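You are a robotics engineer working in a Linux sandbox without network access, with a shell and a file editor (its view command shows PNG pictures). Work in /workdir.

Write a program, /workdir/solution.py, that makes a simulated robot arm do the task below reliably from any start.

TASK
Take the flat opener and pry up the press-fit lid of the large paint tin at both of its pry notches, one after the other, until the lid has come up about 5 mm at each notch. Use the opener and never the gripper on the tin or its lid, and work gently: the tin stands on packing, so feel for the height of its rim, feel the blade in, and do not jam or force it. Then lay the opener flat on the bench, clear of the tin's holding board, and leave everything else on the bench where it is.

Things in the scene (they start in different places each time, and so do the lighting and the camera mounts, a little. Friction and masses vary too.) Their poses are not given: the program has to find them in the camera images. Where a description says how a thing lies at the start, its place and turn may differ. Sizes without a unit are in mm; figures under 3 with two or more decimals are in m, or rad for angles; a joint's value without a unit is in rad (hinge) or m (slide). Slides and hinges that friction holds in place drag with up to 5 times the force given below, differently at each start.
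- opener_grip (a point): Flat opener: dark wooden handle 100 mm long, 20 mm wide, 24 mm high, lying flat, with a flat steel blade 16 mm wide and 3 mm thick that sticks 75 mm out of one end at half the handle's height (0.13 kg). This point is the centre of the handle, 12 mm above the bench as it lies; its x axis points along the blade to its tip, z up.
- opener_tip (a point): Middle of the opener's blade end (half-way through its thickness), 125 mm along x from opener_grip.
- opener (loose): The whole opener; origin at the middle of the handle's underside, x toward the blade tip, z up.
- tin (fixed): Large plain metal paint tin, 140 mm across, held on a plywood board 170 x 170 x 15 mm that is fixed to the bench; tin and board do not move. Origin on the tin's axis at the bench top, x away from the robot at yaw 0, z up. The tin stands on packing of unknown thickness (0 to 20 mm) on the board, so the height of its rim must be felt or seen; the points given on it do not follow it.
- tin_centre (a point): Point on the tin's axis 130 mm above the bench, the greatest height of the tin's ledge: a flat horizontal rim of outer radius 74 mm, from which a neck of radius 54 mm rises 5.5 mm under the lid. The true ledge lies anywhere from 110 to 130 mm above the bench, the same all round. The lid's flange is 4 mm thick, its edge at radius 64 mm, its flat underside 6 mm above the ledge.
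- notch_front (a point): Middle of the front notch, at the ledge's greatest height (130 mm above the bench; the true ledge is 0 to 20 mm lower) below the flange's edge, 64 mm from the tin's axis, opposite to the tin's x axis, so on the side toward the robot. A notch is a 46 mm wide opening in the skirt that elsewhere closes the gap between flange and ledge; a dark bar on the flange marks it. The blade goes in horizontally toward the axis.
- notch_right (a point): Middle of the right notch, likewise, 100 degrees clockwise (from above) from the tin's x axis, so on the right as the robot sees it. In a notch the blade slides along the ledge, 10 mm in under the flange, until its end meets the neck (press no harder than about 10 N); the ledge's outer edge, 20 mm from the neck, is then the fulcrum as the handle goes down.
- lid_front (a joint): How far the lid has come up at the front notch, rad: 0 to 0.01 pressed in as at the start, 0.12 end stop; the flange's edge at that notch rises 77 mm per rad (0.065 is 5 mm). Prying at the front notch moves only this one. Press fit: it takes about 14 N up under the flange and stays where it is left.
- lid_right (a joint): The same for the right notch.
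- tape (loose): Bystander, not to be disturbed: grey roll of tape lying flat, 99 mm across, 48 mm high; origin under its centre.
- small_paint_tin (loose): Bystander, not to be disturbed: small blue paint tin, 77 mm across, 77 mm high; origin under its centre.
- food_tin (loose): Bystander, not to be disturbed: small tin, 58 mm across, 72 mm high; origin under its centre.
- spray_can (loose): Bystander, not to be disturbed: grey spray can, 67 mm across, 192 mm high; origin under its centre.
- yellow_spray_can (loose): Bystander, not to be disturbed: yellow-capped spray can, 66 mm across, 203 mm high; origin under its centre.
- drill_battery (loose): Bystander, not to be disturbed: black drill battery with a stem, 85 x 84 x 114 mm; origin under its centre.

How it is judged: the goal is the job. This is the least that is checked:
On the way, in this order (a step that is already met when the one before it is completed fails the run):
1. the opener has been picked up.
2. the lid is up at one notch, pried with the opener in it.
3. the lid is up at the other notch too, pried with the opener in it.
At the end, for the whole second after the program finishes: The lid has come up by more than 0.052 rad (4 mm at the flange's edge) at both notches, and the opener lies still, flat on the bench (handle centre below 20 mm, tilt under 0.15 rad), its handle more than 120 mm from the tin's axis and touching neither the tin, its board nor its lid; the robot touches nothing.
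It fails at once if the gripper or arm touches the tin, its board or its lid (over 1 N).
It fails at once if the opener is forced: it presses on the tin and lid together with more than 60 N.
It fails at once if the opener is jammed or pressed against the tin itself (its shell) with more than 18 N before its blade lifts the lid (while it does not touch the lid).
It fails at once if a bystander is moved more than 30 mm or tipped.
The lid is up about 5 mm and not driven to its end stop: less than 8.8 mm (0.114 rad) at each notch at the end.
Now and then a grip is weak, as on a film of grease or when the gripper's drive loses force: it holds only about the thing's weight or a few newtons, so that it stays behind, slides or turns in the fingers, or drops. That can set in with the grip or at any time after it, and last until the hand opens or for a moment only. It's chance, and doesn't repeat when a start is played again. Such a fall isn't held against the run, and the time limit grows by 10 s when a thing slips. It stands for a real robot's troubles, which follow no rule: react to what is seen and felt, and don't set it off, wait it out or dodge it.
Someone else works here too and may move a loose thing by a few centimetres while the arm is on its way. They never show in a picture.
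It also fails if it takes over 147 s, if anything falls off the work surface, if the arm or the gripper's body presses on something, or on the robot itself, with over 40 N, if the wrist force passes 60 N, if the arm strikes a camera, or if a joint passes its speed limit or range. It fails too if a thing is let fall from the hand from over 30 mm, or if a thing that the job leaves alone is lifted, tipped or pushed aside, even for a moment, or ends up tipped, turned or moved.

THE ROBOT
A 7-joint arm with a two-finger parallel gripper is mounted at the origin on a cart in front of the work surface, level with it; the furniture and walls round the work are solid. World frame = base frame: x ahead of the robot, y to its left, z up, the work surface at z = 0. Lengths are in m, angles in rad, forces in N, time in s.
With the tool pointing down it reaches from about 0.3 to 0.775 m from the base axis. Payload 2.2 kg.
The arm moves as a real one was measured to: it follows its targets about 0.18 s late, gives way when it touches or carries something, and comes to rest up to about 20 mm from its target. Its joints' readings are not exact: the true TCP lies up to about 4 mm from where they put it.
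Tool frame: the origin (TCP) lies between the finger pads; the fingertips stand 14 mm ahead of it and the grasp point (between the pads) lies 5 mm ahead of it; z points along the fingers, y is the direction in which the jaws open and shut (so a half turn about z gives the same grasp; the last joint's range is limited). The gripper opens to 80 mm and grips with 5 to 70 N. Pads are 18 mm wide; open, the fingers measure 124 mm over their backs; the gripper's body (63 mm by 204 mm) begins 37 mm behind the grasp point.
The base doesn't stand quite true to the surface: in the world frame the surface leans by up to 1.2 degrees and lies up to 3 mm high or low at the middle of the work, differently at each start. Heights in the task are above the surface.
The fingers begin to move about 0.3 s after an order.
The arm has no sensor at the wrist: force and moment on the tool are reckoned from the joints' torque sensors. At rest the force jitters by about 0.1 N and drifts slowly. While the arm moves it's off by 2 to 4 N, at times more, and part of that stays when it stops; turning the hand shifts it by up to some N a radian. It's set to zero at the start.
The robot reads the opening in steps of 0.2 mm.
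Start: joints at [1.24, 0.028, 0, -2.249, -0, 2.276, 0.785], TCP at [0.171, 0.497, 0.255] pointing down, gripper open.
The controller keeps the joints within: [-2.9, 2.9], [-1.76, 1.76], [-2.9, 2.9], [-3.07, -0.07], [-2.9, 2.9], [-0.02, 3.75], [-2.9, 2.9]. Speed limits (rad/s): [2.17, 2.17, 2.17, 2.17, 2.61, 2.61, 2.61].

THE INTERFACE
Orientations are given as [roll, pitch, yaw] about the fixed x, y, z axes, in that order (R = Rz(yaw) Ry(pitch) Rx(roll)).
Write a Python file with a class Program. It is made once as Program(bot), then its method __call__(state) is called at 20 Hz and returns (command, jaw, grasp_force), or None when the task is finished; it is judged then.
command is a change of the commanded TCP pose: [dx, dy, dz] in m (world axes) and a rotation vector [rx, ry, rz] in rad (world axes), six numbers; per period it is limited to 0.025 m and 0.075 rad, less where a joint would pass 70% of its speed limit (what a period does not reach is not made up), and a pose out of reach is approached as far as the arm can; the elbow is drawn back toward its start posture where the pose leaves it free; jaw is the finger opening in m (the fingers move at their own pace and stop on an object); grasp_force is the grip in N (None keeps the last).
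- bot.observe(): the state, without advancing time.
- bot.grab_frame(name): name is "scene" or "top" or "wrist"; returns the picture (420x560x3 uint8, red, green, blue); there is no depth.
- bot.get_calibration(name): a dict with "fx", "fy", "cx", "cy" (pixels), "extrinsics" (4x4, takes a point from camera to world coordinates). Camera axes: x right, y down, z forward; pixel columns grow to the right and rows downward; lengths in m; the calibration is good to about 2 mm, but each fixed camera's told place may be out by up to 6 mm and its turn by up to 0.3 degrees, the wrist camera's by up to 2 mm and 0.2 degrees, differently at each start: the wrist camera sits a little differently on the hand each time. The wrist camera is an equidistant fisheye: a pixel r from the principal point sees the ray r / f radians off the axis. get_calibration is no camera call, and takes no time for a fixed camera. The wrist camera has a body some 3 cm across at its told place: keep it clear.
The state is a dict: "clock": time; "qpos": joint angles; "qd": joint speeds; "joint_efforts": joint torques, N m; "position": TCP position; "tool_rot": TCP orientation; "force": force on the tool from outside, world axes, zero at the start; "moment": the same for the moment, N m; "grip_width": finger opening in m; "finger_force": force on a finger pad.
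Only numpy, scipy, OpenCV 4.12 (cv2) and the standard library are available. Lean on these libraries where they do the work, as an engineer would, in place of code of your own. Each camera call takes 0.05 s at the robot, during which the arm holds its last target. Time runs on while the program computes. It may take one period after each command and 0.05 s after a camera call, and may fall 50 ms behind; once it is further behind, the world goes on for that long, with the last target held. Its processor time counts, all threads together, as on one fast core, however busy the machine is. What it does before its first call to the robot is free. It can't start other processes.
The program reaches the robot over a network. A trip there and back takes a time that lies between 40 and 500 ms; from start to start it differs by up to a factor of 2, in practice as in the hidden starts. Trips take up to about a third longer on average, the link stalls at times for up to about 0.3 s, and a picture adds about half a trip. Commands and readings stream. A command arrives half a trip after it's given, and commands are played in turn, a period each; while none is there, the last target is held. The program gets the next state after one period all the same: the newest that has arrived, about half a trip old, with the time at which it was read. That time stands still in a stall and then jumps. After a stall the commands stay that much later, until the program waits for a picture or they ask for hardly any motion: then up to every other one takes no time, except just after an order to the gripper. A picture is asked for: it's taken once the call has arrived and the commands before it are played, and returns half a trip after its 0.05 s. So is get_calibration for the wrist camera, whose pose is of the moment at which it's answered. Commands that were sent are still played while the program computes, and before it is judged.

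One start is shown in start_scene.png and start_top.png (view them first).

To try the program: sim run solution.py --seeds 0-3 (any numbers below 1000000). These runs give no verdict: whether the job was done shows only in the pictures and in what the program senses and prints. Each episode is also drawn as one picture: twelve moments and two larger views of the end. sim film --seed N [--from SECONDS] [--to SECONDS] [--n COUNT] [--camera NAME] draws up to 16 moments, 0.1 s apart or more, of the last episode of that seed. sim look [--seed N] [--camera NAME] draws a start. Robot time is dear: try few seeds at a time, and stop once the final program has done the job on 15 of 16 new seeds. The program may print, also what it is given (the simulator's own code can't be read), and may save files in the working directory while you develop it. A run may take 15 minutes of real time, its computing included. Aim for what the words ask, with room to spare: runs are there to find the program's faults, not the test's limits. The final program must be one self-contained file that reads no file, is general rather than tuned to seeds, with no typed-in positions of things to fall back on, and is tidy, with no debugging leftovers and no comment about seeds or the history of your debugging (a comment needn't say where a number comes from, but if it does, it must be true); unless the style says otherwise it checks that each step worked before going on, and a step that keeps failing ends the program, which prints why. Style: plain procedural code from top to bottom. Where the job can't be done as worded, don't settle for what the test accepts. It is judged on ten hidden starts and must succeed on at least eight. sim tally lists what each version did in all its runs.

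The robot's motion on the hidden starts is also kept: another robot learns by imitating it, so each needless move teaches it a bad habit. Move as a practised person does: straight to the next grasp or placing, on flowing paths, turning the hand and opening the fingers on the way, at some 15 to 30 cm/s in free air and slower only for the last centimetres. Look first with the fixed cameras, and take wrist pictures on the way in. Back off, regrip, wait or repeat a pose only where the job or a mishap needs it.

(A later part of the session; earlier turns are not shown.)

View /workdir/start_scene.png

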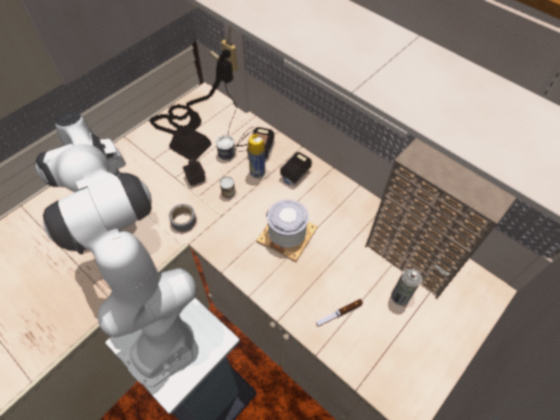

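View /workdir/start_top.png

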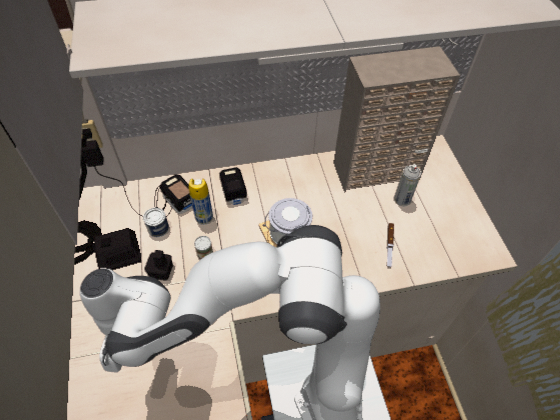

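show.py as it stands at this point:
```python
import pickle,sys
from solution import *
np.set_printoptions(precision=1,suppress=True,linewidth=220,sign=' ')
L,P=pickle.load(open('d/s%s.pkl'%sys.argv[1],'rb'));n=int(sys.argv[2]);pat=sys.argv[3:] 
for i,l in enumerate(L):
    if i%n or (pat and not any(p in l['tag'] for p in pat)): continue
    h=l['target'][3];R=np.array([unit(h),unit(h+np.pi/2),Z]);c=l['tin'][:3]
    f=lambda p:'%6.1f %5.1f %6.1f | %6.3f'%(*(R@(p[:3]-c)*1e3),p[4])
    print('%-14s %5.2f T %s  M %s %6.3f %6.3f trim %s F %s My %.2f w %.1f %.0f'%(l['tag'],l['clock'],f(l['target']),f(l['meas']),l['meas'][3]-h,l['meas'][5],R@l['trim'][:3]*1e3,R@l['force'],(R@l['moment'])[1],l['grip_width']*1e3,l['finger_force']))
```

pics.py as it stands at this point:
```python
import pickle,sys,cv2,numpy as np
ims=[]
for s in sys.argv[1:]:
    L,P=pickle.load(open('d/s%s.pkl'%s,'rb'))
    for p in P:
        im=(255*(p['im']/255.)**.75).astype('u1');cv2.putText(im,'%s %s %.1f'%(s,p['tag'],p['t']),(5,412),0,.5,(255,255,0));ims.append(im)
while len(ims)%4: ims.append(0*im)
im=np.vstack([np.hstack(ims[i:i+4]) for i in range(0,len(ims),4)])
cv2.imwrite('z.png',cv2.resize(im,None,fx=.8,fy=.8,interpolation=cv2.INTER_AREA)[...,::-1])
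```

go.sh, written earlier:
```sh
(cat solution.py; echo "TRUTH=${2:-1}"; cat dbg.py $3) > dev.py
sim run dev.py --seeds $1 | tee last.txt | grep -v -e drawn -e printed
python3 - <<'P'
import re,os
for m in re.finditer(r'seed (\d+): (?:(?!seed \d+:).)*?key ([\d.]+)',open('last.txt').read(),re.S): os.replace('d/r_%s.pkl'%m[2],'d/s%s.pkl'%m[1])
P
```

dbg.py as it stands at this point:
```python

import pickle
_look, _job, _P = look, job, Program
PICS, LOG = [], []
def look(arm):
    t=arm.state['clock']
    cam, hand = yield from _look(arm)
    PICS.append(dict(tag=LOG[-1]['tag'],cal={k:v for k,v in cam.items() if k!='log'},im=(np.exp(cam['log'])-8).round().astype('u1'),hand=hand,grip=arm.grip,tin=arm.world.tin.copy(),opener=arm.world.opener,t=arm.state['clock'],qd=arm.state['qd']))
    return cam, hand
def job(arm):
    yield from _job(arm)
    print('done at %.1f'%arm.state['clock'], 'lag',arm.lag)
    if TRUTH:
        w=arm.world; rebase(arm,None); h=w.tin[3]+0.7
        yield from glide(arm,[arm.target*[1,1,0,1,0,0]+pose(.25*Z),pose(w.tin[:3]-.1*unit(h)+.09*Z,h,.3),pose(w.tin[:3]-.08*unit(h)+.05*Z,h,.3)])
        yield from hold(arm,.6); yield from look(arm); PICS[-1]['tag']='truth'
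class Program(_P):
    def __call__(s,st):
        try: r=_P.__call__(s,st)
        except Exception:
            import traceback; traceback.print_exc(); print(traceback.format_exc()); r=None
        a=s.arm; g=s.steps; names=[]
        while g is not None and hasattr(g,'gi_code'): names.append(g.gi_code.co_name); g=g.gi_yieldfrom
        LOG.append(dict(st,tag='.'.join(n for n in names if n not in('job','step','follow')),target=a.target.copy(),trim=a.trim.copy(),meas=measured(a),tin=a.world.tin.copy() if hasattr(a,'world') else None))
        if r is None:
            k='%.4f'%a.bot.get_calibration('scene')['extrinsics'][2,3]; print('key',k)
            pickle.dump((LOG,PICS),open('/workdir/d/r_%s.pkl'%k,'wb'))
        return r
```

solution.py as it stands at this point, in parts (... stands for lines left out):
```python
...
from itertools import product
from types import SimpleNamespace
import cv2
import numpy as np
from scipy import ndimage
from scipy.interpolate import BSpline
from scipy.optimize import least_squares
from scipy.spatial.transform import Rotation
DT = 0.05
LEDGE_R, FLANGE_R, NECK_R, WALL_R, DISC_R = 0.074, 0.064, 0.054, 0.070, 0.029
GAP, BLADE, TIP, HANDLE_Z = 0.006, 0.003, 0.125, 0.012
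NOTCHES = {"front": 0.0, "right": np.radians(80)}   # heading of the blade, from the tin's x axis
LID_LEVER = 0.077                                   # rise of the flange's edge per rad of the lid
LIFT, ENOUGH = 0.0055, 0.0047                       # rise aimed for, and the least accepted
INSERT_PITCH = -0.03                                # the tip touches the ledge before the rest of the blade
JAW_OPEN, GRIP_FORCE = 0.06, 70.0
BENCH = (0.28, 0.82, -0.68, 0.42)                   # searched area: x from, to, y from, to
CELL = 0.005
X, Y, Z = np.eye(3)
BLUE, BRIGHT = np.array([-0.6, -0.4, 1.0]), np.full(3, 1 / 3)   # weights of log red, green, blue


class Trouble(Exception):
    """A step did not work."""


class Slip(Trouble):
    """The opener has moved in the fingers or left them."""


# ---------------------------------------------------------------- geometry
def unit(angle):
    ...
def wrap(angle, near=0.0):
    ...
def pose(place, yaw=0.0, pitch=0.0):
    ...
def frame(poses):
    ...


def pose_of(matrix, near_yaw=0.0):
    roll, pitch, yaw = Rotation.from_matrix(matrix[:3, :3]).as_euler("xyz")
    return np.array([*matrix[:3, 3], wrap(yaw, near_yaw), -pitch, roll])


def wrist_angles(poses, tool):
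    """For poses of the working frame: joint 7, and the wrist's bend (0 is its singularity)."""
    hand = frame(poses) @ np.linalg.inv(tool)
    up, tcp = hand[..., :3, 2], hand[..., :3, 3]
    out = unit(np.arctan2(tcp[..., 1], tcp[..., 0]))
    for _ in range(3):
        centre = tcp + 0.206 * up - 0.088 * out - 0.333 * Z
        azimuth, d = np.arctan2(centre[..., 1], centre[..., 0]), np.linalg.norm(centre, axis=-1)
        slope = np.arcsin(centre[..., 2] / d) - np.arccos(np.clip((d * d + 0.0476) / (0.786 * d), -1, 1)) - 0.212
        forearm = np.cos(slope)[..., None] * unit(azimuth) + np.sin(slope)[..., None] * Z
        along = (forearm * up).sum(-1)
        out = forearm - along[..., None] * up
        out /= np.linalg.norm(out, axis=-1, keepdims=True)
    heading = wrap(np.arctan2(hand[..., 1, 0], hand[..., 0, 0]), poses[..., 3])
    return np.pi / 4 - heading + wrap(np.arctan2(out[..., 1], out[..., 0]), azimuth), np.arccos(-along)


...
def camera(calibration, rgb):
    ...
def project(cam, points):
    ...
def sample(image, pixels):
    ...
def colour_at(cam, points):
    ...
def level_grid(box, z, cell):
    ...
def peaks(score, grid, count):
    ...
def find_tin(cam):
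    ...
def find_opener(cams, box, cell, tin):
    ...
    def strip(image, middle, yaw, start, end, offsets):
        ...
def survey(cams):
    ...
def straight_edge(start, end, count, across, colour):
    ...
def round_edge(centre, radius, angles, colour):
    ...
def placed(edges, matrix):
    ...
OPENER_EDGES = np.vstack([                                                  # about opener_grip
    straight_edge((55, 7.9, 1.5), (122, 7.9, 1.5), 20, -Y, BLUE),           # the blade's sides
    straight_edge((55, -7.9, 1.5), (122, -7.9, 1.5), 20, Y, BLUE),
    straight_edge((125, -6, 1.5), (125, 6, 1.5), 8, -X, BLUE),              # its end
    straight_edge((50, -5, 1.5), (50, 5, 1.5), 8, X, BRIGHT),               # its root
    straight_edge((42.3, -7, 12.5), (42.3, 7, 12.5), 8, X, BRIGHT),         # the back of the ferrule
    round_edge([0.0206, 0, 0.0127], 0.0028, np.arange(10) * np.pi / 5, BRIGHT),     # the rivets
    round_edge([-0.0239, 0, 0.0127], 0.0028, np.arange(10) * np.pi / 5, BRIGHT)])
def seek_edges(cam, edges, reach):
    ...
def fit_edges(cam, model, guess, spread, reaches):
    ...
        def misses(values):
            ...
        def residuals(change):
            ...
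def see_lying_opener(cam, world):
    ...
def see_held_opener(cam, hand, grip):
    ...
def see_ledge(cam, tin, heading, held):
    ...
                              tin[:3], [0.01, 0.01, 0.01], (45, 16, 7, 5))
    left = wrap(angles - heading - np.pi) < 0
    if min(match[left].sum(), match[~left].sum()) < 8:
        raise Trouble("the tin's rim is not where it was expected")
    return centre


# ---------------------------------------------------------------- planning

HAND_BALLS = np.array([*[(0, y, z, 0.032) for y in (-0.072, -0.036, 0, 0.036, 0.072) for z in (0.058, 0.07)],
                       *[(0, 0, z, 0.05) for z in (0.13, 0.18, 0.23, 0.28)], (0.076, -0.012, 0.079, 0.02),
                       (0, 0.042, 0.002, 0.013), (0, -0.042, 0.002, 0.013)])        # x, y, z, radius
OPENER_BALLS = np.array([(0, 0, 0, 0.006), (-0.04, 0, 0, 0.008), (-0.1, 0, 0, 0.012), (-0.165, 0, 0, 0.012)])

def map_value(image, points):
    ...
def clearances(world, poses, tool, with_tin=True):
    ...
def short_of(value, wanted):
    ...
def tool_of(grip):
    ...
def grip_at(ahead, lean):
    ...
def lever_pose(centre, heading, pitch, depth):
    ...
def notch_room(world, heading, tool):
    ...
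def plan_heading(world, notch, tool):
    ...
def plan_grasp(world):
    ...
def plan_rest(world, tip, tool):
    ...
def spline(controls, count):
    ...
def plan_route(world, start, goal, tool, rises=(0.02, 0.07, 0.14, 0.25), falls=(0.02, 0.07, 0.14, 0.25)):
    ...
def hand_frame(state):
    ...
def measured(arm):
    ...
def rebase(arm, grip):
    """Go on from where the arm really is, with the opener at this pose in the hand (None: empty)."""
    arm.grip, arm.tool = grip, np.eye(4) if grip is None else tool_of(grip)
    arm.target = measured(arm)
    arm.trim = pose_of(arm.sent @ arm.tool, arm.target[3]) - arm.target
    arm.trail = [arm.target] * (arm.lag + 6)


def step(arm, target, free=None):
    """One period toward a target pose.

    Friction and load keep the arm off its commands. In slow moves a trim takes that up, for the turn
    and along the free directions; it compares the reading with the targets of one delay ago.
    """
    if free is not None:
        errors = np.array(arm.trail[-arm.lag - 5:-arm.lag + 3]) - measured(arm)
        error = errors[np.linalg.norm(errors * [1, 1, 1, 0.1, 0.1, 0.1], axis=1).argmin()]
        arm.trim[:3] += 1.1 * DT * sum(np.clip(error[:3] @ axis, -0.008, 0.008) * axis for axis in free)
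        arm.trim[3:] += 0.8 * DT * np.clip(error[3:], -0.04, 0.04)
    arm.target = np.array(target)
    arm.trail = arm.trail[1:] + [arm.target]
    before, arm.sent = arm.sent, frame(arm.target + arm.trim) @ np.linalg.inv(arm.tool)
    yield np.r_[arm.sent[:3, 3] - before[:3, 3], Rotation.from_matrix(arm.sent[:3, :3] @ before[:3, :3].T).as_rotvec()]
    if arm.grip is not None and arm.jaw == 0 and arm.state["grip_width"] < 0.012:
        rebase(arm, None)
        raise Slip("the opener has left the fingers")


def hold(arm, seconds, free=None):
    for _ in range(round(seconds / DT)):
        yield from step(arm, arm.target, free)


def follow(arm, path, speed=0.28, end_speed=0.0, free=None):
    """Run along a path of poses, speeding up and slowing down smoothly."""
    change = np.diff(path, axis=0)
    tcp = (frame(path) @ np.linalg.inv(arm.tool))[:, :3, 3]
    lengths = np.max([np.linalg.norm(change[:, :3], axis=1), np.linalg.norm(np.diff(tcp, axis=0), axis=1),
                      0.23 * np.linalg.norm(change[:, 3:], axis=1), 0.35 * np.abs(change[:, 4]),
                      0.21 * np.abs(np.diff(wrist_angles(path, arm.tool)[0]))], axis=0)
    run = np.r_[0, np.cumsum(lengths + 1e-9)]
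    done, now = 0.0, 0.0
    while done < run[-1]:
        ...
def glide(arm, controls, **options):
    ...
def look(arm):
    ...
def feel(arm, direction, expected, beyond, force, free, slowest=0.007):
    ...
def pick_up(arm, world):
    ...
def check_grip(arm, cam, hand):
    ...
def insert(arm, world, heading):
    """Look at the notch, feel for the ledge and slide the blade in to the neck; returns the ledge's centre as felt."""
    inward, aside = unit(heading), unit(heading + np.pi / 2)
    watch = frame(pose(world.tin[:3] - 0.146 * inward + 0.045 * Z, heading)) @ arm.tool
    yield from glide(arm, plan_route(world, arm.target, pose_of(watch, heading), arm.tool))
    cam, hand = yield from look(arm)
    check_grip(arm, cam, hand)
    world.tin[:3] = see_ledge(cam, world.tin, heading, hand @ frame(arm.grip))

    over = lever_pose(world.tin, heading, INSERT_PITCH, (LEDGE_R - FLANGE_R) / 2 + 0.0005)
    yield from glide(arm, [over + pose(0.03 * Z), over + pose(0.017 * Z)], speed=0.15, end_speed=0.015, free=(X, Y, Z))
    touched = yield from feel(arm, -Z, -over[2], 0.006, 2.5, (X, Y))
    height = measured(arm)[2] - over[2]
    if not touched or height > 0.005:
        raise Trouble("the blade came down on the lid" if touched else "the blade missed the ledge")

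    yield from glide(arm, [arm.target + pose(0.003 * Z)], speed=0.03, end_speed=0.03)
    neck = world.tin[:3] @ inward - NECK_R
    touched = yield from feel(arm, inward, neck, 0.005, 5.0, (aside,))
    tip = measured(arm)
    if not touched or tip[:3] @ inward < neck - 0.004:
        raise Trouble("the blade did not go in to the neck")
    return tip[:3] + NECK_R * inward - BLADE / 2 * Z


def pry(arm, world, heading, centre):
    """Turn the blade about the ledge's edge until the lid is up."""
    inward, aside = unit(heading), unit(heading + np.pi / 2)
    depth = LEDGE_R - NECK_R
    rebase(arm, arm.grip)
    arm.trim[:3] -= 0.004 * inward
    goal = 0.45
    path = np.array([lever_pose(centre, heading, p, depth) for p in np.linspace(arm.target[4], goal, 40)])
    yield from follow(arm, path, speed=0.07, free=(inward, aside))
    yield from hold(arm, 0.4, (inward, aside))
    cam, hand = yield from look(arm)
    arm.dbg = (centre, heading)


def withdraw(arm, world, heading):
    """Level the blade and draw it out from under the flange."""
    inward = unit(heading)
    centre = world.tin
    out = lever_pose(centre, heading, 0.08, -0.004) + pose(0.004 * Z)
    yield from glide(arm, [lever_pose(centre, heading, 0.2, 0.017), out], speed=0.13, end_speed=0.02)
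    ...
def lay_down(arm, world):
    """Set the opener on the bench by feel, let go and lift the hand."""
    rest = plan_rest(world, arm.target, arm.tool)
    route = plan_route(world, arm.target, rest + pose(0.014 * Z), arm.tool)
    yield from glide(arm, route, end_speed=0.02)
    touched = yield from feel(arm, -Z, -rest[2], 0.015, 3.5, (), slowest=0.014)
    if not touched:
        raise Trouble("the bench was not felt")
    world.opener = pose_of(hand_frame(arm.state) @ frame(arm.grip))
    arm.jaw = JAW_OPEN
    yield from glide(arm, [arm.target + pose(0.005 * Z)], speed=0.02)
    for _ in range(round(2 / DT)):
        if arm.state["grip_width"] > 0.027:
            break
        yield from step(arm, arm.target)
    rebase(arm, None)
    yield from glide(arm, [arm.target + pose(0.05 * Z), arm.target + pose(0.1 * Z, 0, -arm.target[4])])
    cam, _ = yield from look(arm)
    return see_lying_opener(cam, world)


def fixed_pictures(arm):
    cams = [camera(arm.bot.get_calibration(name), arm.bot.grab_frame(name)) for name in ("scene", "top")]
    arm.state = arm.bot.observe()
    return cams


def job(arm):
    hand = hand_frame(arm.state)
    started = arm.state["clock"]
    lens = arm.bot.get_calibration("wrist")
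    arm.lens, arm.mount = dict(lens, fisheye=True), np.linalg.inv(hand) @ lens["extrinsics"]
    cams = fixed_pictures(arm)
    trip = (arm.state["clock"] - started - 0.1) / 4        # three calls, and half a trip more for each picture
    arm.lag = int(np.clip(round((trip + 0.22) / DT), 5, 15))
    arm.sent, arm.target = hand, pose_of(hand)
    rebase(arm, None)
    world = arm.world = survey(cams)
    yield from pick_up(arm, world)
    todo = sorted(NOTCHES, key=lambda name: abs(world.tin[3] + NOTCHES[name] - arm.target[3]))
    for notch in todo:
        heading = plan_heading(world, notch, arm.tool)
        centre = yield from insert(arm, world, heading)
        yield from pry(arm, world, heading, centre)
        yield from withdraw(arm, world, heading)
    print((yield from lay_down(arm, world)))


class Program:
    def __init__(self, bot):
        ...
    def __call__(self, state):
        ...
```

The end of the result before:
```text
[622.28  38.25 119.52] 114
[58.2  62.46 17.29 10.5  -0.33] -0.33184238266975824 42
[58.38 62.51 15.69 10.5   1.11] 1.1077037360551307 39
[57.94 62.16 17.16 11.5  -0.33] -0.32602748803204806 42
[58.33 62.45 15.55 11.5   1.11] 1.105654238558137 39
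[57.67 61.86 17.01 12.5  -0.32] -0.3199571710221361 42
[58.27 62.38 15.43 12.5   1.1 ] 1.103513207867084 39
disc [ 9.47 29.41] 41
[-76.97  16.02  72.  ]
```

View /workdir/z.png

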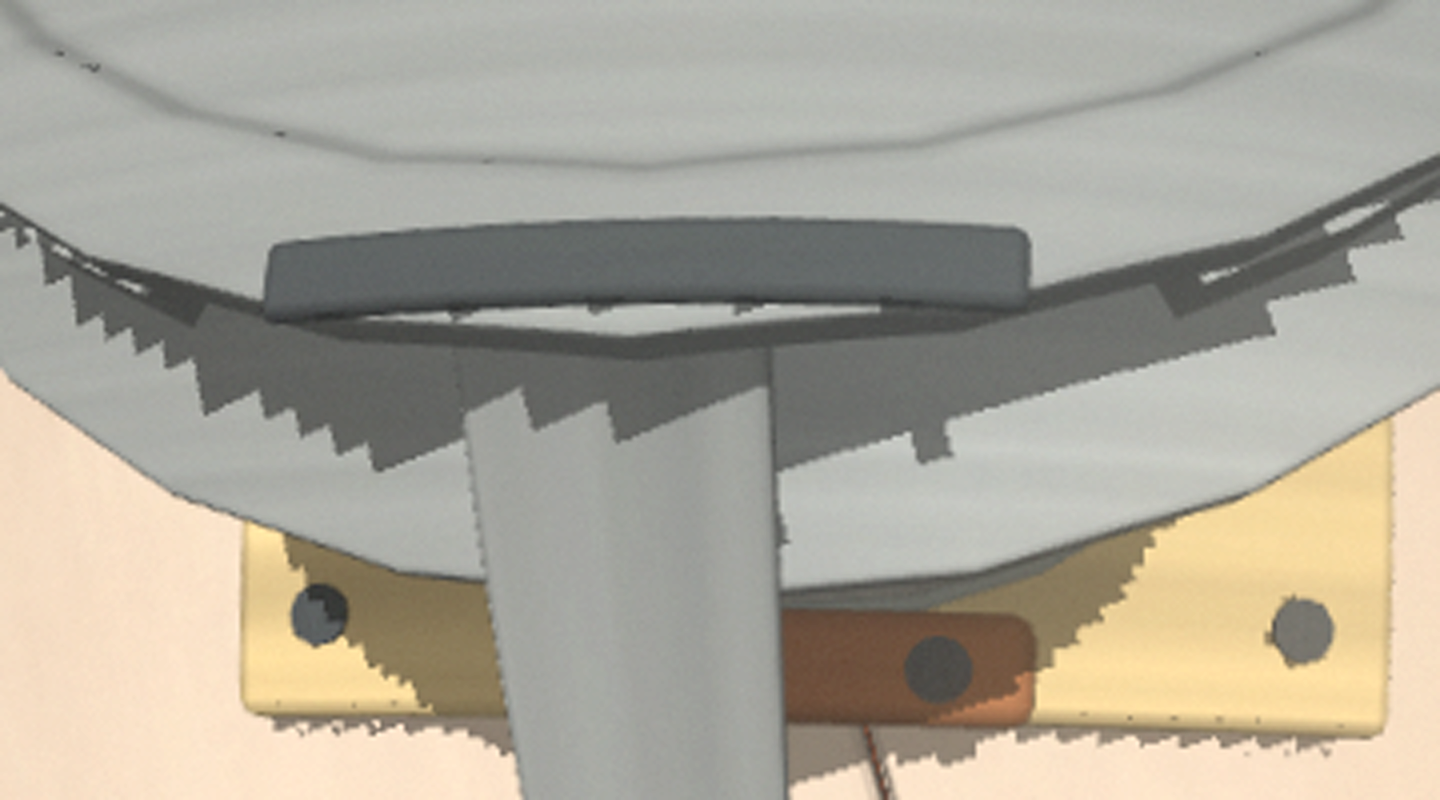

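```bash
cd /workdir; cat > ed.py <<'E'
import re
def put(name,text,s):
    m=re.search(r'^def %s\(.*?(?=^\n\n\S)'%name,s,re.S|re.M); assert m,name
    return s[:m.start()]+text.lstrip('\n')+s[m.end():]
def rep(s,a,b):
    assert s.count(a)==1,(s.count(a),a); return s.replace(a,b)
E
python3 - <<'E'
from ed import *
s=open('solution.py').read()
s=rep(s,'''

class Trouble(''','''
# The arm: links as (a, d, quarter turns of twist), and a model of its controller and friction.
LINKS = [(0, 0.333, 0), (0, 0, -1), (0, 0.316, 1), (0.0825, 0, 1), (-0.0825, 0.384, -1), (0, 0, 1), (0.088, 0, 1)]
TOOL_STIFFNESS = np.array([400, 400, 400, 15, 15, 15])
JOINT_STIFFNESS = np.array([40, 30, 50, 25, 35, 25, 10])
JOINT_FRICTION = np.array([0.7, 0.9, 0.6, 1.05, 0.6, 0.28, 0.36])


class Trouble(''')
s=rep(s,'''def wrist_angles(''','''def jacobian(state):
    link, axes, origins = np.eye(4), [], []
    for (a, d, twist), q in zip(LINKS, state["qpos"]):
        c, s, straight = np.cos(q), np.sin(q), 1 - abs(twist)
        link = link @ [[c, -s, 0, a], [s * straight, c * straight, -twist, -d * twist],
                       [s * twist, c * twist, straight, d * straight], [0, 0, 0, 1]]
        axes.append(link[:3, 2])
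        origins.append(link[:3, 3])
    return np.hstack([np.cross(axes, state["position"] - np.array(origins)), axes]).T


def twist_between(before, after):
    return np.r_[after[:3, 3] - before[:3, 3], Rotation.from_matrix(after[:3, :3] @ before[:3, :3].T).as_rotvec()]


def wrist_angles(''')
s=rep(s,"pose_of(arm.sent @ arm.tool","pose_of(arm.aim @ arm.tool")
s=put('step','''
def step(arm, target, free=None):
    """One period toward a target pose.

    The command leads the target by as much as the joints' friction holds the arm back. In slow moves
    a trim takes up the rest, for the turn and along the free directions; it compares the reading with
    the targets of one delay ago.
    """
    if free is not None:
        errors = np.array(arm.trail[-arm.lag - 5:-arm.lag + 3]) - measured(arm)
        error = errors[np.linalg.norm(errors * TURN_WEIGHT, axis=1).argmin()]
        gain = DT / (1 + (np.linalg.norm((errors[-1] - errors[0]) * TURN_WEIGHT) / 0.012) ** 2)
        arm.trim[:3] += 1.0 * gain * sum(np.clip(error[:3] @ axis, -0.008, 0.008) * axis for axis in free)
        arm.trim[3:] += 0.7 * gain * np.clip(error[3:], -0.04, 0.04)
    arm.target = np.array(target)
    arm.trail = arm.trail[1:] + [arm.target]
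    aim = frame(arm.target + arm.trim) @ np.linalg.inv(arm.tool)
    jac = jacobian(arm.state)
    turns = np.linalg.pinv(jac) @ twist_between(arm.aim, aim)
    arm.drag = np.clip(arm.drag + np.clip(turns / 0.002, -0.4, 0.4), -1, 1)
    stiffness = jac.T @ (TOOL_STIFFNESS[:, None] * jac) + np.diag(JOINT_STIFFNESS)
    lead = jac @ np.linalg.solve(stiffness, JOINT_FRICTION * arm.drag)
    before, arm.aim, arm.sent = arm.sent, aim, aim.copy()
    arm.sent[:3, 3] += lead[:3]
    arm.sent[:3, :3] = Rotation.from_rotvec(lead[3:]).as_matrix() @ aim[:3, :3]
    yield twist_between(before, arm.sent)
    if arm.grip is not None and arm.jaw == 0 and arm.state["grip_width"] < 0.012:
        rebase(arm, None)
        raise Slip("the opener has left the fingers")
''',s)
s=rep(s,"X, Y, Z = np.eye(3)\n","X, Y, Z = np.eye(3)\nTURN_WEIGHT = np.array([1, 1, 1, 0.1, 0.1, 0.1])      # makes a change of pose a length\n")
s=rep(s,"arm.sent, arm.target = hand, pose_of(hand)","arm.sent, arm.aim, arm.target, arm.drag = hand, hand, pose_of(hand), np.zeros(7)")
s=put('feel','''
def feel(arm, direction, expected, margin, free, slowest=0.008):
    """Advance until the tool is stopped by something; expected is the likely coordinate along direction.

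    Returns how far past that the contact was, or None if there was none up to the margin past it.
    """
    forces, places, start = [], [], arm.target[:3] @ direction
    while True:
        places.append(measured(arm)[:3] @ direction)
        forces.append(-arm.state["force"] @ direction)
        past = places[-1] - expected
        if len(forces) > arm.lag:
            rise = np.mean(forces[-2:]) - ndimage.uniform_filter1d(forces[arm.lag - 3:], 5).min()
            stalled = places[-1] - places[-6] < 0.1 * slowest
            if rise > (7.0 if not stalled else 2.2 if past > -margin / 2 else 5.0):
                return past
        if past > margin or arm.target[:3] @ direction > max(start, expected) + margin + 0.015:
            return None
        speed = np.clip(-past / 1.1, slowest, 0.03)
        yield from step(arm, arm.target + pose(speed * DT * direction), free)
''',s)
s=rep(s,'''    touched = yield from feel(arm, -Z, -over[2], 0.006, 2.5, (X, Y))
    height = measured(arm)[2] - over[2]
    if not touched or height > 0.005:
        raise Trouble("the blade came down on the lid" if touched else "the blade missed the ledge")

    yield from glide(arm, [arm.target + pose(0.003 * Z)], speed=0.03, end_speed=0.03)
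    neck = world.tin[:3] @ inward - NECK_R
    touched = yield from feel(arm, inward, neck, 0.005, 5.0, (aside,))
    tip = measured(arm)
    if not touched or tip[:3] @ inward < neck - 0.004:
        raise Trouble("the blade did not go in to the neck")
''','''    lower = yield from feel(arm, -Z, -over[2], 0.007, (X, Y))
    if lower is None or lower < -0.006:
        raise Trouble("the blade missed the ledge" if lower is None else "the blade came down on the lid")

    further = yield from feel(arm, inward, world.tin[:3] @ inward - NECK_R, 0.005, (aside,))
    if further is None or further < -0.004:
        raise Trouble("the blade did not go in to the neck")
    tip = measured(arm)
''')
s=put('pry','''
def pry(arm, world, heading, centre):
    """Turn the blade about the ledge's edge until the lid is up."""
    inward, aside = unit(heading), unit(heading + np.pi / 2)
    depth = LEDGE_R - NECK_R
    goal = 0.47
    path = np.array([lever_pose(centre, heading, p, depth) - pose(0.005 * Z) for p in np.linspace(arm.target[4], goal, 40)])
    path += np.linspace(1, 0, 40)[:, None] ** 4 * (arm.target - path[0])
    yield from follow(arm, path, speed=0.08, free=())
    yield from hold(arm, 0.2, ())
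    cam, hand = yield from look(arm)
    grip = see_held_opener(cam, hand, arm.grip)
    seen = see_ledge(cam, world.tin, heading, hand @ frame(arm.grip))
    print('pry', None if grip is None else np.round(grip - arm.grip, 4), np.round((seen - world.tin[:3]) * 1e3, 1), np.round((centre - world.tin[:3]) * 1e3, 1), see_lift(cam, seen, heading))
''',s)
s=rep(s,'''# ---------------------------------------------------------------- planning''','''BAR_EDGES = np.vstack([                                                     # about the ledge's centre, lid down
    straight_edge((-58.3, -15, 12), (-58.3, 15, 12), 12, X, BRIGHT),
    straight_edge((-59, 17, 12), (-61, 17, 12), 6, Y, BRIGHT),
    straight_edge((-59, -17, 12), (-61, -17, 12), 6, -Y, BRIGHT)])


def see_lift(cam, centre, heading):
    """How far the flange's edge has risen at a notch, from the apparent length of its dark bar, or None."""
    def model(values):
        angle, yaw, radial = values
        hinge = (LID_LEVER - FLANGE_R) * X + 0.008 * Z
        return placed(BAR_EDGES, frame(pose(centre + radial * unit(yaw), yaw)) @ frame(pose(hinge, 0, -angle)) @ frame(pose(-hinge)))

    def score(values):
        edges = model(values)
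        found, _, weight = seek_edges(cam, edges, 9)
        return np.minimum(weight[:12].mean(), np.minimum(weight[12:18].mean(), weight[18:].mean())) * (colour_at(cam, edges[None, :, :3] + 0.002 * edges[:, 6:9])
                                                                                - colour_at(cam, edges[None, :, :3] - 0.001 * edges[:, 6:9])).mean()

    guess = max(product((0.01, 0.045, 0.075, 0.11), heading + np.linspace(-0.18, 0.18, 13), [0]), key=score)
    values, match = fit_edges(cam, model, guess, [0.05, 0.05, 0.002], (10, 5, 3))
    return values * [77, 1, 1000], match.reshape(4, 6).sum(1)


# ---------------------------------------------------------------- planning''')
s=rep(s,'''    touched = yield from feel(arm, -Z, -rest[2], 0.015, 3.5, (), slowest=0.014)
    if not touched:''','''    if (yield from feel(arm, -Z, -rest[2], 0.016, (), slowest=0.014)) is None:''')
open('solution.py','w').write(s)
E
cat > t13.py <<'E'
import pickle,time
from solution import *
np.set_printoptions(precision=4,suppress=True,linewidth=220)
L,P=pickle.load(open('d/s1.pkl','rb'));p=P[2];cam=camera(p['cal'],p['im'])
t=time.time();g=see_held_opener(cam,p['hand'],p['grip']);print(g,p['grip'],P[1]['grip'])
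c=see_ledge(cam,p['tin'],p['tin'][3],p['hand']@frame(g));print((c-p['tin'][:3])*1e3,see_lift(cam,c,p['tin'][3]),time.time()-t)
E
python3 t13.py
python3 - <<'E'
s=open('/workdir/dbg.py').read()
a=s.index("def job(arm)");b=s.index("class Program")
s=s[:a]+'''def truth(arm,w,tag):
    for n in ('right','front'):
        h=w.tin[3]+NOTCHES[n]; T=tool_of(grip_at(.031,.3))
        goal=pose_of(frame(lever_pose(w.tin,h,.4,.02))@np.linalg.inv(T),h)+pose(.012*Z)
        yield from glide(arm,plan_route(w,arm.target,goal,arm.tool))
        yield from hold(arm,.5); cam,hand=yield from look(arm); PICS[-1]['tag']=tag
        c=see_ledge(cam,w.tin,h,hand@frame(pose([0,1,-.02])));print(tag,n,np.round((c-w.tin[:3])*1e3,1),see_lift(cam,c,h))
_pick=pick_up
def pick_up(arm,w,*a):
    if TRUTH==2 and not PICS: yield from truth(arm,w,'before')
    return (yield from _pick(arm,w,*a))
def job(arm):
    yield from _job(arm)
    print('done at %.1f'%arm.state['clock'], 'lag',arm.lag)
    if TRUTH:
        rebase(arm,None); yield from truth(arm,arm.world,'after')
'''+s[b:]
s=s.replace("trim=a.trim.copy(),","trim=a.trim.copy(),sent=a.sent.copy(),").replace("'.'.join(n for n in names if n not in('job','step','follow'))","'.'.join(dict.fromkeys(n for n in names if n not in('job','step','follow','hold')))")
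open('/workdir/dbg.py','w').write(s)
E
sh go.sh 1 2; python3 show.py 1 5 pick insert pry withdraw lay| awk '$2>13' | cut -c1-200; python3 pics.py 1
```

View /workdir/z.png

```text
[-0.0346  0.0013 -0.0212 -0.0065  0.3038  0.    ] [-0.0334  0.0006 -0.0174  0.0072  0.2335  0.    ] [-0.0317 -0.     -0.0145 -0.      0.2024 -0.    ]
[-0.8704  2.4276 -0.1058] (array([ 7.0752, -0.3203, -0.2505]), array([6, 6, 5, 6])) 0.047025442123413086
seed 1: ran (39.85 s, 0.38 s of it while the program computed)
  peaks (forces smoothed over 0.04 s; joint_speed as a share of its limit): {'wrist_N': 7.13, 'joint_speed': 0.54}
    before right [ 2.8 -4.7 -1.8] (array([0.01315969, 1.0836905 , 0.09081463]), array([6, 6, 6, 6]))
    before front [ 0.2 -3.5  0.6] (array([-0.39321774, -0.32598029, -0.02791925]), array([6, 6, 6, 3]))
    Giving up: the tin's rim is not where it was expected
    key 1.4411
1 run
pick_up.glide  14.09 T  320.4 -65.4   -5.6 | -0.000  M  320.5 -65.2  -10.1 | -0.002 -0.001  0.004 trim [ 0.1  1.3  5.9] F [-8.8 -8.5  2.8] My 0.02 w 59.9 0
pick_up.glide  14.33 T  301.1 -71.3   25.4 | -0.000  M  319.9 -67.9  -10.1 | -0.002 -0.009  0.004 trim [ 0.1  1.3  5.9] F [-8.8 -8.4  2.7] My 0.02 w 59.9 0
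pick_up.glide  14.61 T  236.8 -88.1   49.1 | -0.000  M  317.9 -77.0   -9.9 | -0.000 -0.041  0.003 trim [ 0.1  1.3  5.9] F [-9.4 -8.   2. ] My 0.07 w 59.9 0
pick_up.glide  14.88 T  164.8 -102.6   57.9 | -0.000  M  308.9 -84.2   11.7 |  0.019 -0.083 -0.002 trim [ 0.2  1.3  5.9] F [-8.8 -6.2 -1.1] My 0.22 w 59.9 0
pick_up.glide  15.09 T   91.7 -112.6   61.4 | -0.000  M  265.2 -91.2   42.5 |  0.021 -0.100  0.004 trim [ 0.2  1.3  5.9] F [-5.5 -6.   0.8] My 0.11 w 59.9 0
pick_up.glide  15.35 T   18.1 -118.0   62.6 | -0.000  M  182.3 -100.7   58.9 |  0.007 -0.098 -0.008 trim [ 0.2  1.3  5.9] F [-7.2 -4.8 -0.2] My 0.26 w 59.9 0
pick_up.glide  15.61 T  -55.7 -118.8   63.2 | -0.000  M  103.9 -109.0   62.5 |  0.003 -0.096 -0.013 trim [ 0.3  1.3  5.9] F [-7.3 -6.1 -1.2] My 0.29 w 59.9 0
pick_up.glide  15.84 T -129.4 -115.1   62.9 | -0.000  M   33.8 -112.5   63.8 |  0.003 -0.098 -0.014 trim [ 0.3  1.3  5.9] F [-8.5 -6.5 -1.2] My 0.33 w 59.9 0
pick_up.glide  16.11 T -202.8 -106.7   59.6 | -0.000  M  -36.4 -112.4   65.1 |  0.003 -0.099 -0.014 trim [ 0.4  1.3  5.9] F [-6.4 -6.1  1.3] My 0.04 w 59.9 0
pick_up.glide  16.33 T -274.9 -94.0   49.2 | -0.000  M  -96.5 -107.6   65.5 |  0.003 -0.106 -0.014 trim [ 0.4  1.3  5.9] F [-7.6 -4.9 -0. ] My 0.17 w 59.9 0
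pick_up.glide  16.62 T -326.8 -82.0   25.1 | -0.000  M -182.6 -100.1   65.8 |  0.006 -0.090 -0.011 trim [ 0.4  1.3  5.9] F [-9.5 -4.9  1.2] My 0.17 w 59.9 0
pick_up.glide  16.88 T -339.0 -78.8    1.9 | -0.000  M -249.7 -100.9   64.1 |  0.012 -0.063 -0.004 trim [ 0.4  1.3  5.9] F [-8.4 -4.9 -0. ] My 0.27 w 59.9 0
pick_up.glide  17.12 T -339.5 -78.6   -4.2 |  0.000  M -309.1 -95.2   45.6 |  0.013 -0.034 -0.004 trim [ 0.4  1.3  5.9] F [-9.9 -5.4  1.5] My 0.24 w 59.9 0
pick_up.look   17.34 T -339.5 -78.6   -4.2 |  0.000  M -338.1 -91.1   18.2 |  0.008 -0.020 -0.009 trim [ 0.4  1.3  5.9] F [-9.2 -4.5 -0.5] My 0.34 w 59.9 0
pick_up.glide  19.48 T -326.7 -99.3    5.1 |  0.011  M -336.9 -95.7   -3.9 |  0.012  0.005 -0.010 trim [ 0.3  9.3  5.5] F [-10.1  -5.6   0.8] My 0.21 w 59.9 0
pick_up.glide  19.73 T -274.8 -120.7   16.6 |  0.010  M -334.5 -104.0   -3.9 |  0.012  0.030 -0.010 trim [ 0.1  9.3  5.5] F [-10.   -6.    0.8] My 0.20 w 59.9 0
pick_up.glide  19.99 T -202.4 -142.9   25.3 |  0.009  M -327.6 -112.3   -0.7 |  0.008  0.055 -0.004 trim [-0.2  9.3  5.5] F [-10.5  -6.5  -0.9] My 0.39 w 59.9 0
pick_up.glide  20.17 T -128.2 -157.1   32.0 |  0.008  M -304.6 -119.9    8.2 |  0.001  0.078  0.002 trim [-0.5  9.3  5.5] F [-11.5  -5.7  -0.6] My 0.46 w 59.9 0
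pick_up.glide  20.47 T  -53.2 -162.9   37.8 |  0.006  M -223.6 -135.9   21.8 |  0.005  0.076 -0.003 trim [-0.8  9.3  5.5] F [-8.1 -4.8 -0.9] My 0.27 w 59.9 0
pick_up.glide  20.73 T   21.8 -159.3   43.3 |  0.005  M -151.5 -150.2   29.9 |  0.006  0.077 -0.006 trim [-1.1  9.3  5.5] F [-9.3 -7.4  1.7] My 0.13 w 59.9 0
pick_up.glide  20.98 T   95.8 -146.7   48.0 |  0.004  M  -76.7 -155.5   36.4 |  0.006  0.077 -0.001 trim [-1.4  9.2  5.5] F [-9.4 -5.6  0.6] My 0.19 w 59.9 0
pick_up.glide  21.23 T  168.2 -126.2   50.5 |  0.003  M   -1.9 -155.6   41.3 |  0.005  0.075  0.008 trim [-1.7  9.2  5.5] F [-8.4 -5.5 -0.5] My 0.25 w 59.9 0
pick_up.glide  21.48 T  238.4 -98.5   47.8 |  0.001  M   71.0 -150.2   51.9 |  0.005  0.072  0.012 trim [-2.   9.1  5.5] F [-10.   -8.9   0.6] My 0.21 w 59.9 0
pick_up.glide  21.74 T  297.9 -68.8   32.7 |  0.000  M  140.0 -124.9   60.1 |  0.004  0.065  0.010 trim [-2.3  9.   5.5] F [-10.2  -7.6   0.2] My 0.30 w 59.9 0
pick_up.glide  21.94 T  321.1 -55.3    6.8 |  0.000  M  193.5 -103.5   56.8 |  0.005  0.050  0.005 trim [-2.4  9.   5.5] F [-8.9 -8.7 -0.6] My 0.29 w 59.9 0
pick_up.glide  22.23 T  322.6 -54.4   -3.4 |  0.000  M  266.8 -76.3   49.8 |  0.007  0.015  0.004 trim [-2.4  9.   5.5] F [-8.6 -6.9  0.9] My 0.17 w 59.9 0
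pick_up.look   22.48 T  322.6 -54.4   -4.2 |  0.000  M  313.3 -57.5   25.5 |  0.011 -0.007  0.004 trim [-2.4  9.   5.5] F [-8.2 -6.8  1.4] My 0.02 w 59.9 0
pick_up.glide  23.37 T  320.6 -43.6   -6.9 | -0.026  M  319.1 -43.9   -4.6 | -0.014  0.003 -0.001 trim [ 1.7  2.5  5.9] F [-9.6 -7.1  2.1] My 0.08 w 59.9 0
pick_up.glide  23.61 T  332.7 -34.1  -28.7 | -0.121  M  319.7 -36.5   -4.6 | -0.014  0.026 -0.001 trim [ 1.7  2.5  5.9] F [-9.7 -7.2  2. ] My 0.08 w 59.9 0
pick_up.glide  23.85 T  341.5 -26.7  -65.0 | -0.191  M  320.2 -30.9   -4.6 | -0.015  0.043 -0.001 trim [ 1.7  2.4  5.9] F [-9.3 -7.1  2. ] My 0.06 w 59.9 0
pick_up.glide  24.12 T  342.6 -25.8  -91.4 | -0.200  M  324.9 -30.0  -11.5 | -0.058  0.032  0.000 trim [ 1.7  2.4  5.9] F [-9.5 -7.2  2.2] My 0.11 w 59.9 0
pick_up.glide  24.32 T  342.6 -25.7  -97.7 | -0.200  M  336.4 -30.7  -33.0 | -0.128  0.013 -0.003 trim [ 1.7  2.4  5.9] F [-8.3 -7.9  2.8] My -0.07 w 59.9 0
pick_up        24.55 T  342.6 -25.7  -97.7 | -0.200  M  344.6 -31.4  -70.7 | -0.176  0.002 -0.010 trim [ 1.7  2.5  5.9] F [-7.4 -6.6  0.5] My -0.08 w 59.9 0
pick_up        24.87 T  342.6 -25.7  -97.7 | -0.200  M  342.0 -27.9  -96.5 | -0.190  0.001 -0.011 trim [ 1.7  2.8  5.9] F [-7.1 -7.3  2. ] My -0.18 w 59.9 0
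pick_up        25.10 T  342.6 -25.7  -97.7 | -0.200  M  342.0 -26.2  -96.4 | -0.195  0.000 -0.005 trim [ 1.8  3.   5.8] F [-7.7 -6.9  1.2] My -0.06 w 59.9 0
pick_up        25.37 T  342.6 -25.7  -97.7 | -0.200  M  342.1 -25.6  -95.9 | -0.200 -0.002 -0.000 trim [ 1.9  3.   5.4] F [-8.1 -7.1  1. ] My -0.04 w 59.9 0
pick_up        25.62 T  342.6 -25.7  -97.7 | -0.200  M  341.6 -25.0  -95.6 | -0.205 -0.003  0.004 trim [ 2.1  2.9  4.9] F [-7.7 -7.1  0.9] My -0.04 w 56.5 0
pick_up        25.86 T  342.6 -25.7  -97.7 | -0.200  M  341.6 -24.6  -95.3 | -0.209 -0.005  0.007 trim [ 2.2  2.9  4.8] F [-8.1 -6.9  0.7] My -0.02 w 34.3 0
insert.glide   26.11 T  431.3 -28.7  -99.1 |  0.002  M  435.5 -27.1 -106.6 |  0.000 -0.009  0.008 trim [ 3.2  2.6  3.5] F [-7.9 -6.7  0.8] My 0.02 w 19.5 69
insert.glide   26.33 T  391.9 -75.1  -75.7 |  0.016  M  431.4 -65.6 -106.4 |  0.002 -0.095  0.008 trim [ 3.4  2.3  3.5] F [-8.6 -5.8  0.7] My 0.07 w 19.5 69
insert.glide   26.62 T  314.9 -136.0  -46.0 |  0.042  M  416.1 -131.2 -106.2 |  0.004 -0.245  0.008 trim [ 3.7  1.8  3.5] F [-9.  -4.6  0.2] My 0.10 w 19.5 69
insert.glide   26.80 T  225.4 -173.6  -17.0 |  0.070  M  383.2 -196.7 -100.9 |  0.018 -0.388  0.008 trim [ 4.   1.1  3.5] F [-6.6 -3.2 -1.3] My -0.22 w 19.5 69
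insert.glide   27.10 T  134.7 -181.7   12.0 |  0.098  M  296.0 -238.6  -70.7 |  0.040 -0.437  0.005 trim [ 4.1  0.4  3.5] F [-6.6 -2.4 -1.5] My -0.08 w 19.5 69
insert.glide   27.36 T   53.5 -159.6   41.6 |  0.128  M  196.2 -256.3  -40.2 |  0.061 -0.474  0.002 trim [ 4.1 -0.3  3.5] F [-9.5 -1.2 -2.2] My 0.12 w 19.5 69
insert.glide   27.59 T   -9.2 -111.1   69.5 |  0.159  M  101.8 -248.6  -15.3 |  0.080 -0.509 -0.001 trim [ 4.  -1.1  3.5] F [-8.8 -1.2 -1.2] My 0.07 w 19.5 69
insert.glide   27.87 T  -45.3 -44.6   87.0 |  0.190  M   14.8 -200.5   18.5 |  0.111 -0.506  0.002 trim [ 3.7 -1.9  3.5] F [-8.1  1.8 -1.8] My 0.12 w 19.5 69
insert.glide   28.12 T  -51.7  -3.0   69.5 |  0.208  M  -26.8 -139.9   49.5 |  0.153 -0.432  0.013 trim [ 3.5 -2.2  3.5] F [-7.4  0.9 -2.2] My 0.19 w 19.5 69
insert.glide   28.35 T  -51.8  -0.1   55.5 |  0.209  M  -41.3 -81.1   75.0 |  0.189 -0.261  0.015 trim [ 3.5 -2.3  3.5] F [-6.1 -0.8 -1.2] My 0.14 w 19.5 69
insert.look    28.61 T  -51.8   0.0   53.5 |  0.209  M  -54.3 -23.2   86.6 |  0.217 -0.077  0.004 trim [ 3.5 -2.3  3.5] F [-6.8 -0.4 -1.7] My 0.31 w 19.5 69
insert.glide   28.81 T  -61.2   6.2   48.4 |  0.241  M  -61.1   6.3   48.7 |  0.245  0.000 -0.004 trim [ 8.3 -0.6  8.1] F [-6.2 -0.2 -0.7] My 0.12 w 19.5 69
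insert.glide   29.76 T  -63.4   4.4   42.9 |  0.159  M  -61.0   5.6   48.7 |  0.245  0.006 -0.004 trim [ 8.3 -0.6  8.1] F [-6.6  2.2 -1.5] My 0.16 w 19.5 69
insert.glide   29.98 T  -66.3   1.9   33.8 |  0.052  M  -61.0   5.0   48.7 |  0.245  0.014 -0.004 trim [ 8.2 -0.4  8.1] F [-6.6  2.2 -1.6] My 0.17 w 19.5 69
insert.glide   30.25 T  -68.2   0.2   23.4 | -0.020  M  -60.1   1.9   48.0 |  0.215  0.018 -0.004 trim [ 8.1 -0.1  8. ] F [-7.2  3.6 -3.2] My 0.28 w 19.5 69
insert.feel    30.52 T  -68.5  -0.0   16.8 | -0.030  M  -59.7  -2.1   43.4 |  0.108  0.012 -0.004 trim [ 7.8  0.2  7.9] F [-5.5  4.2 -2.6] My 0.04 w 19.5 69
insert.feel    30.77 T  -68.5  -0.0    9.4 | -0.030  M  -61.4  -3.2   33.2 |  0.016  0.005 -0.005 trim [ 7.5  0.5  7.9] F [-5.8  3.2 -1.4] My -0.14 w 19.5 69
insert.feel    31.00 T  -68.5  -0.0    3.5 | -0.030  M  -60.8  -2.8   23.1 | -0.015  0.002 -0.003 trim [ 6.6  1.   7.9] F [-4.8  1.4  0.1] My -0.41 w 19.5 69
insert.feel    31.28 T  -68.5  -0.0   -0.2 | -0.030  M  -63.4  -0.4   15.9 | -0.022  0.008 -0.007 trim [ 5.8  1.2  7.9] F [-5.5 -0.3  0.2] My -0.34 w 19.5 69
insert.feel    31.52 T  -68.5  -0.0   -2.8 | -0.030  M  -64.8   1.4   10.3 | -0.020  0.011 -0.008 trim [ 5.1  1.1  7.9] F [-5.7 -0.8  0. ] My -0.34 w 19.5 69
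insert.feel    31.77 T  -68.5  -0.0   -4.8 | -0.030  M  -65.9   2.3    5.4 | -0.020  0.013 -0.010 trim [ 4.5  0.7  7.9] F [-6.9 -0.5 -0.1] My -0.28 w 19.5 69
insert.feel    32.01 T  -68.5  -0.0   -6.8 | -0.030  M  -66.3   2.2    2.9 | -0.020  0.012 -0.010 trim [ 4.   0.2  7.9] F [-7.3  0.1  1.3] My -0.28 w 19.5 69
insert.feel    32.28 T  -68.5  -0.0   -8.8 | -0.030  M  -66.3   2.0    2.6 | -0.021 -0.001 -0.003 trim [ 3.5 -0.3  7.9] F [-7.3 -0.5  1.6] My -0.30 w 19.5 69
insert.feel    32.52 T  -66.8  -0.0   -9.6 | -0.030  M  -66.1   1.2    2.2 | -0.021 -0.007  0.001 trim [ 3.3 -0.6  7.9] F [-8.1 -0.1  2.8] My -0.28 w 19.5 69
insert.feel    32.77 T  -64.1   0.0   -9.6 | -0.030  M  -65.7   0.6    1.6 | -0.022 -0.002  0.007 trim [ 3.3 -0.8  7.9] F [-8.8  0.   3.8] My -0.25 w 19.5 69
insert.feel    33.02 T  -61.5   0.0   -9.6 | -0.030  M  -65.3  -0.3    1.4 | -0.021  0.000  0.009 trim [ 3.3 -0.9  7.9] F [-8.7  0.3  4.1] My -0.25 w 19.5 69
insert.feel    33.27 T  -59.2   0.0   -9.6 | -0.030  M  -62.3  -1.8    1.5 | -0.019 -0.001  0.010 trim [ 3.3 -0.6  7.9] F [-9.7 -0.2  3.7] My -0.17 w 19.5 69
insert.feel    33.52 T  -57.2   0.0   -9.6 | -0.030  M  -58.4  -1.8    1.3 | -0.017 -0.002  0.010 trim [ 3.3 -0.1  7.9] F [-10.2  -0.8   3.5] My -0.12 w 19.5 69
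insert.feel    33.77 T  -55.2   0.0   -9.6 | -0.030  M  -55.8  -1.8    1.3 | -0.018 -0.004  0.009 trim [ 3.3  0.3  7.9] F [-9.8 -0.9  3.1] My -0.11 w 19.5 69
insert.feel    34.04 T  -53.2   0.0   -9.6 | -0.030  M  -53.9  -1.3    1.1 | -0.021 -0.004  0.007 trim [ 3.3  0.6  7.9] F [-10.4  -1.7   3.1] My 0.08 w 19.5 69
pry            34.29 T  -52.2  -0.1   -8.9 | -0.017  M  -53.9  -1.4    1.0 | -0.027 -0.004  0.004 trim [ 3.3  0.8  7.9] F [-11.   -2.    3.5] My 0.22 w 19.5 69
pry            34.54 T  -52.9  -0.6   -5.9 |  0.040  M  -53.8  -1.4    0.9 | -0.033 -0.003  0.002 trim [ 3.3  0.8  7.9] F [-12.2  -2.3   4.1] My 0.43 w 19.5 69
pry            34.77 T  -53.5  -0.9   -3.6 |  0.097  M  -53.8  -1.3    0.8 | -0.036 -0.003  0.000 trim [ 3.3  0.8  7.9] F [-12.4  -3.    4.2] My 0.49 w 19.5 69
pry            35.03 T  -54.0  -1.1   -1.7 |  0.154  M  -53.8  -0.0    1.2 | -0.007  0.003 -0.002 trim [ 3.3  0.8  7.9] F [-11.8  -3.3   6.1] My 0.47 w 19.5 69
pry            35.26 T  -54.5  -1.3   -0.1 |  0.211  M  -53.9   1.6    2.7 |  0.051  0.008 -0.002 trim [ 3.3  0.8  7.9] F [-10.8  -1.5   5.8] My 0.22 w 19.5 69
pry            35.54 T  -54.9  -1.3    1.2 |  0.269  M  -54.2   2.5    4.2 |  0.122  0.012 -0.003 trim [ 3.3  0.8  7.9] F [-11.   -1.2   4.3] My 0.27 w 19.5 69
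pry            35.77 T  -55.4  -1.4    2.3 |  0.326  M  -54.6   3.0    5.5 |  0.180  0.014 -0.003 trim [ 3.3  0.8  7.9] F [-11.2  -0.5   5. ] My 0.33 w 19.5 69
pry            36.02 T  -55.8  -1.4    3.2 |  0.373  M  -55.2   3.5    7.4 |  0.239  0.015 -0.004 trim [ 3.3  0.8  7.9] F [-10.7   0.1   5.2] My 0.43 w 19.5 69
pry            36.29 T  -56.1  -1.4    3.8 |  0.406  M  -56.2   3.9    9.3 |  0.304  0.016 -0.004 trim [ 3.3  0.8  7.9] F [-10.2   1.8   2. ] My 0.40 w 19.5 69
pry            36.53 T  -56.3  -1.4    4.3 |  0.432  M  -58.8   2.8   10.3 |  0.355  0.018 -0.007 trim [ 3.3  0.8  7.9] F [-8.3  1.5 -2.6] My 0.68 w 19.5 69
pry            36.79 T  -56.5  -1.4    4.6 |  0.452  M  -60.5   2.1    9.8 |  0.395  0.016 -0.007 trim [ 3.3  0.8  7.9] F [-9.   0.4 -1. ] My 0.81 w 19.5 69
pry            37.02 T  -56.7  -1.4    4.9 |  0.466  M  -60.7   2.3    9.1 |  0.422  0.011 -0.004 trim [ 3.3  0.8  7.9] F [-11.   -1.3   2. ] My 0.87 w 19.5 69
pry            37.28 T  -56.7  -1.4    4.9 |  0.470  M  -61.2   2.3    9.5 |  0.447  0.008 -0.002 trim [ 3.3  0.8  7.9] F [-11.   -0.8   1.1] My 0.92 w 19.5 69
pry.look       37.53 T  -56.7  -1.4    4.9 |  0.470  M  -61.5   2.4    9.6 |  0.466  0.005  0.000 trim [ 3.3  0.8  7.9] F [-11.   -0.3   0.9] My 0.96 w 19.5 69
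```

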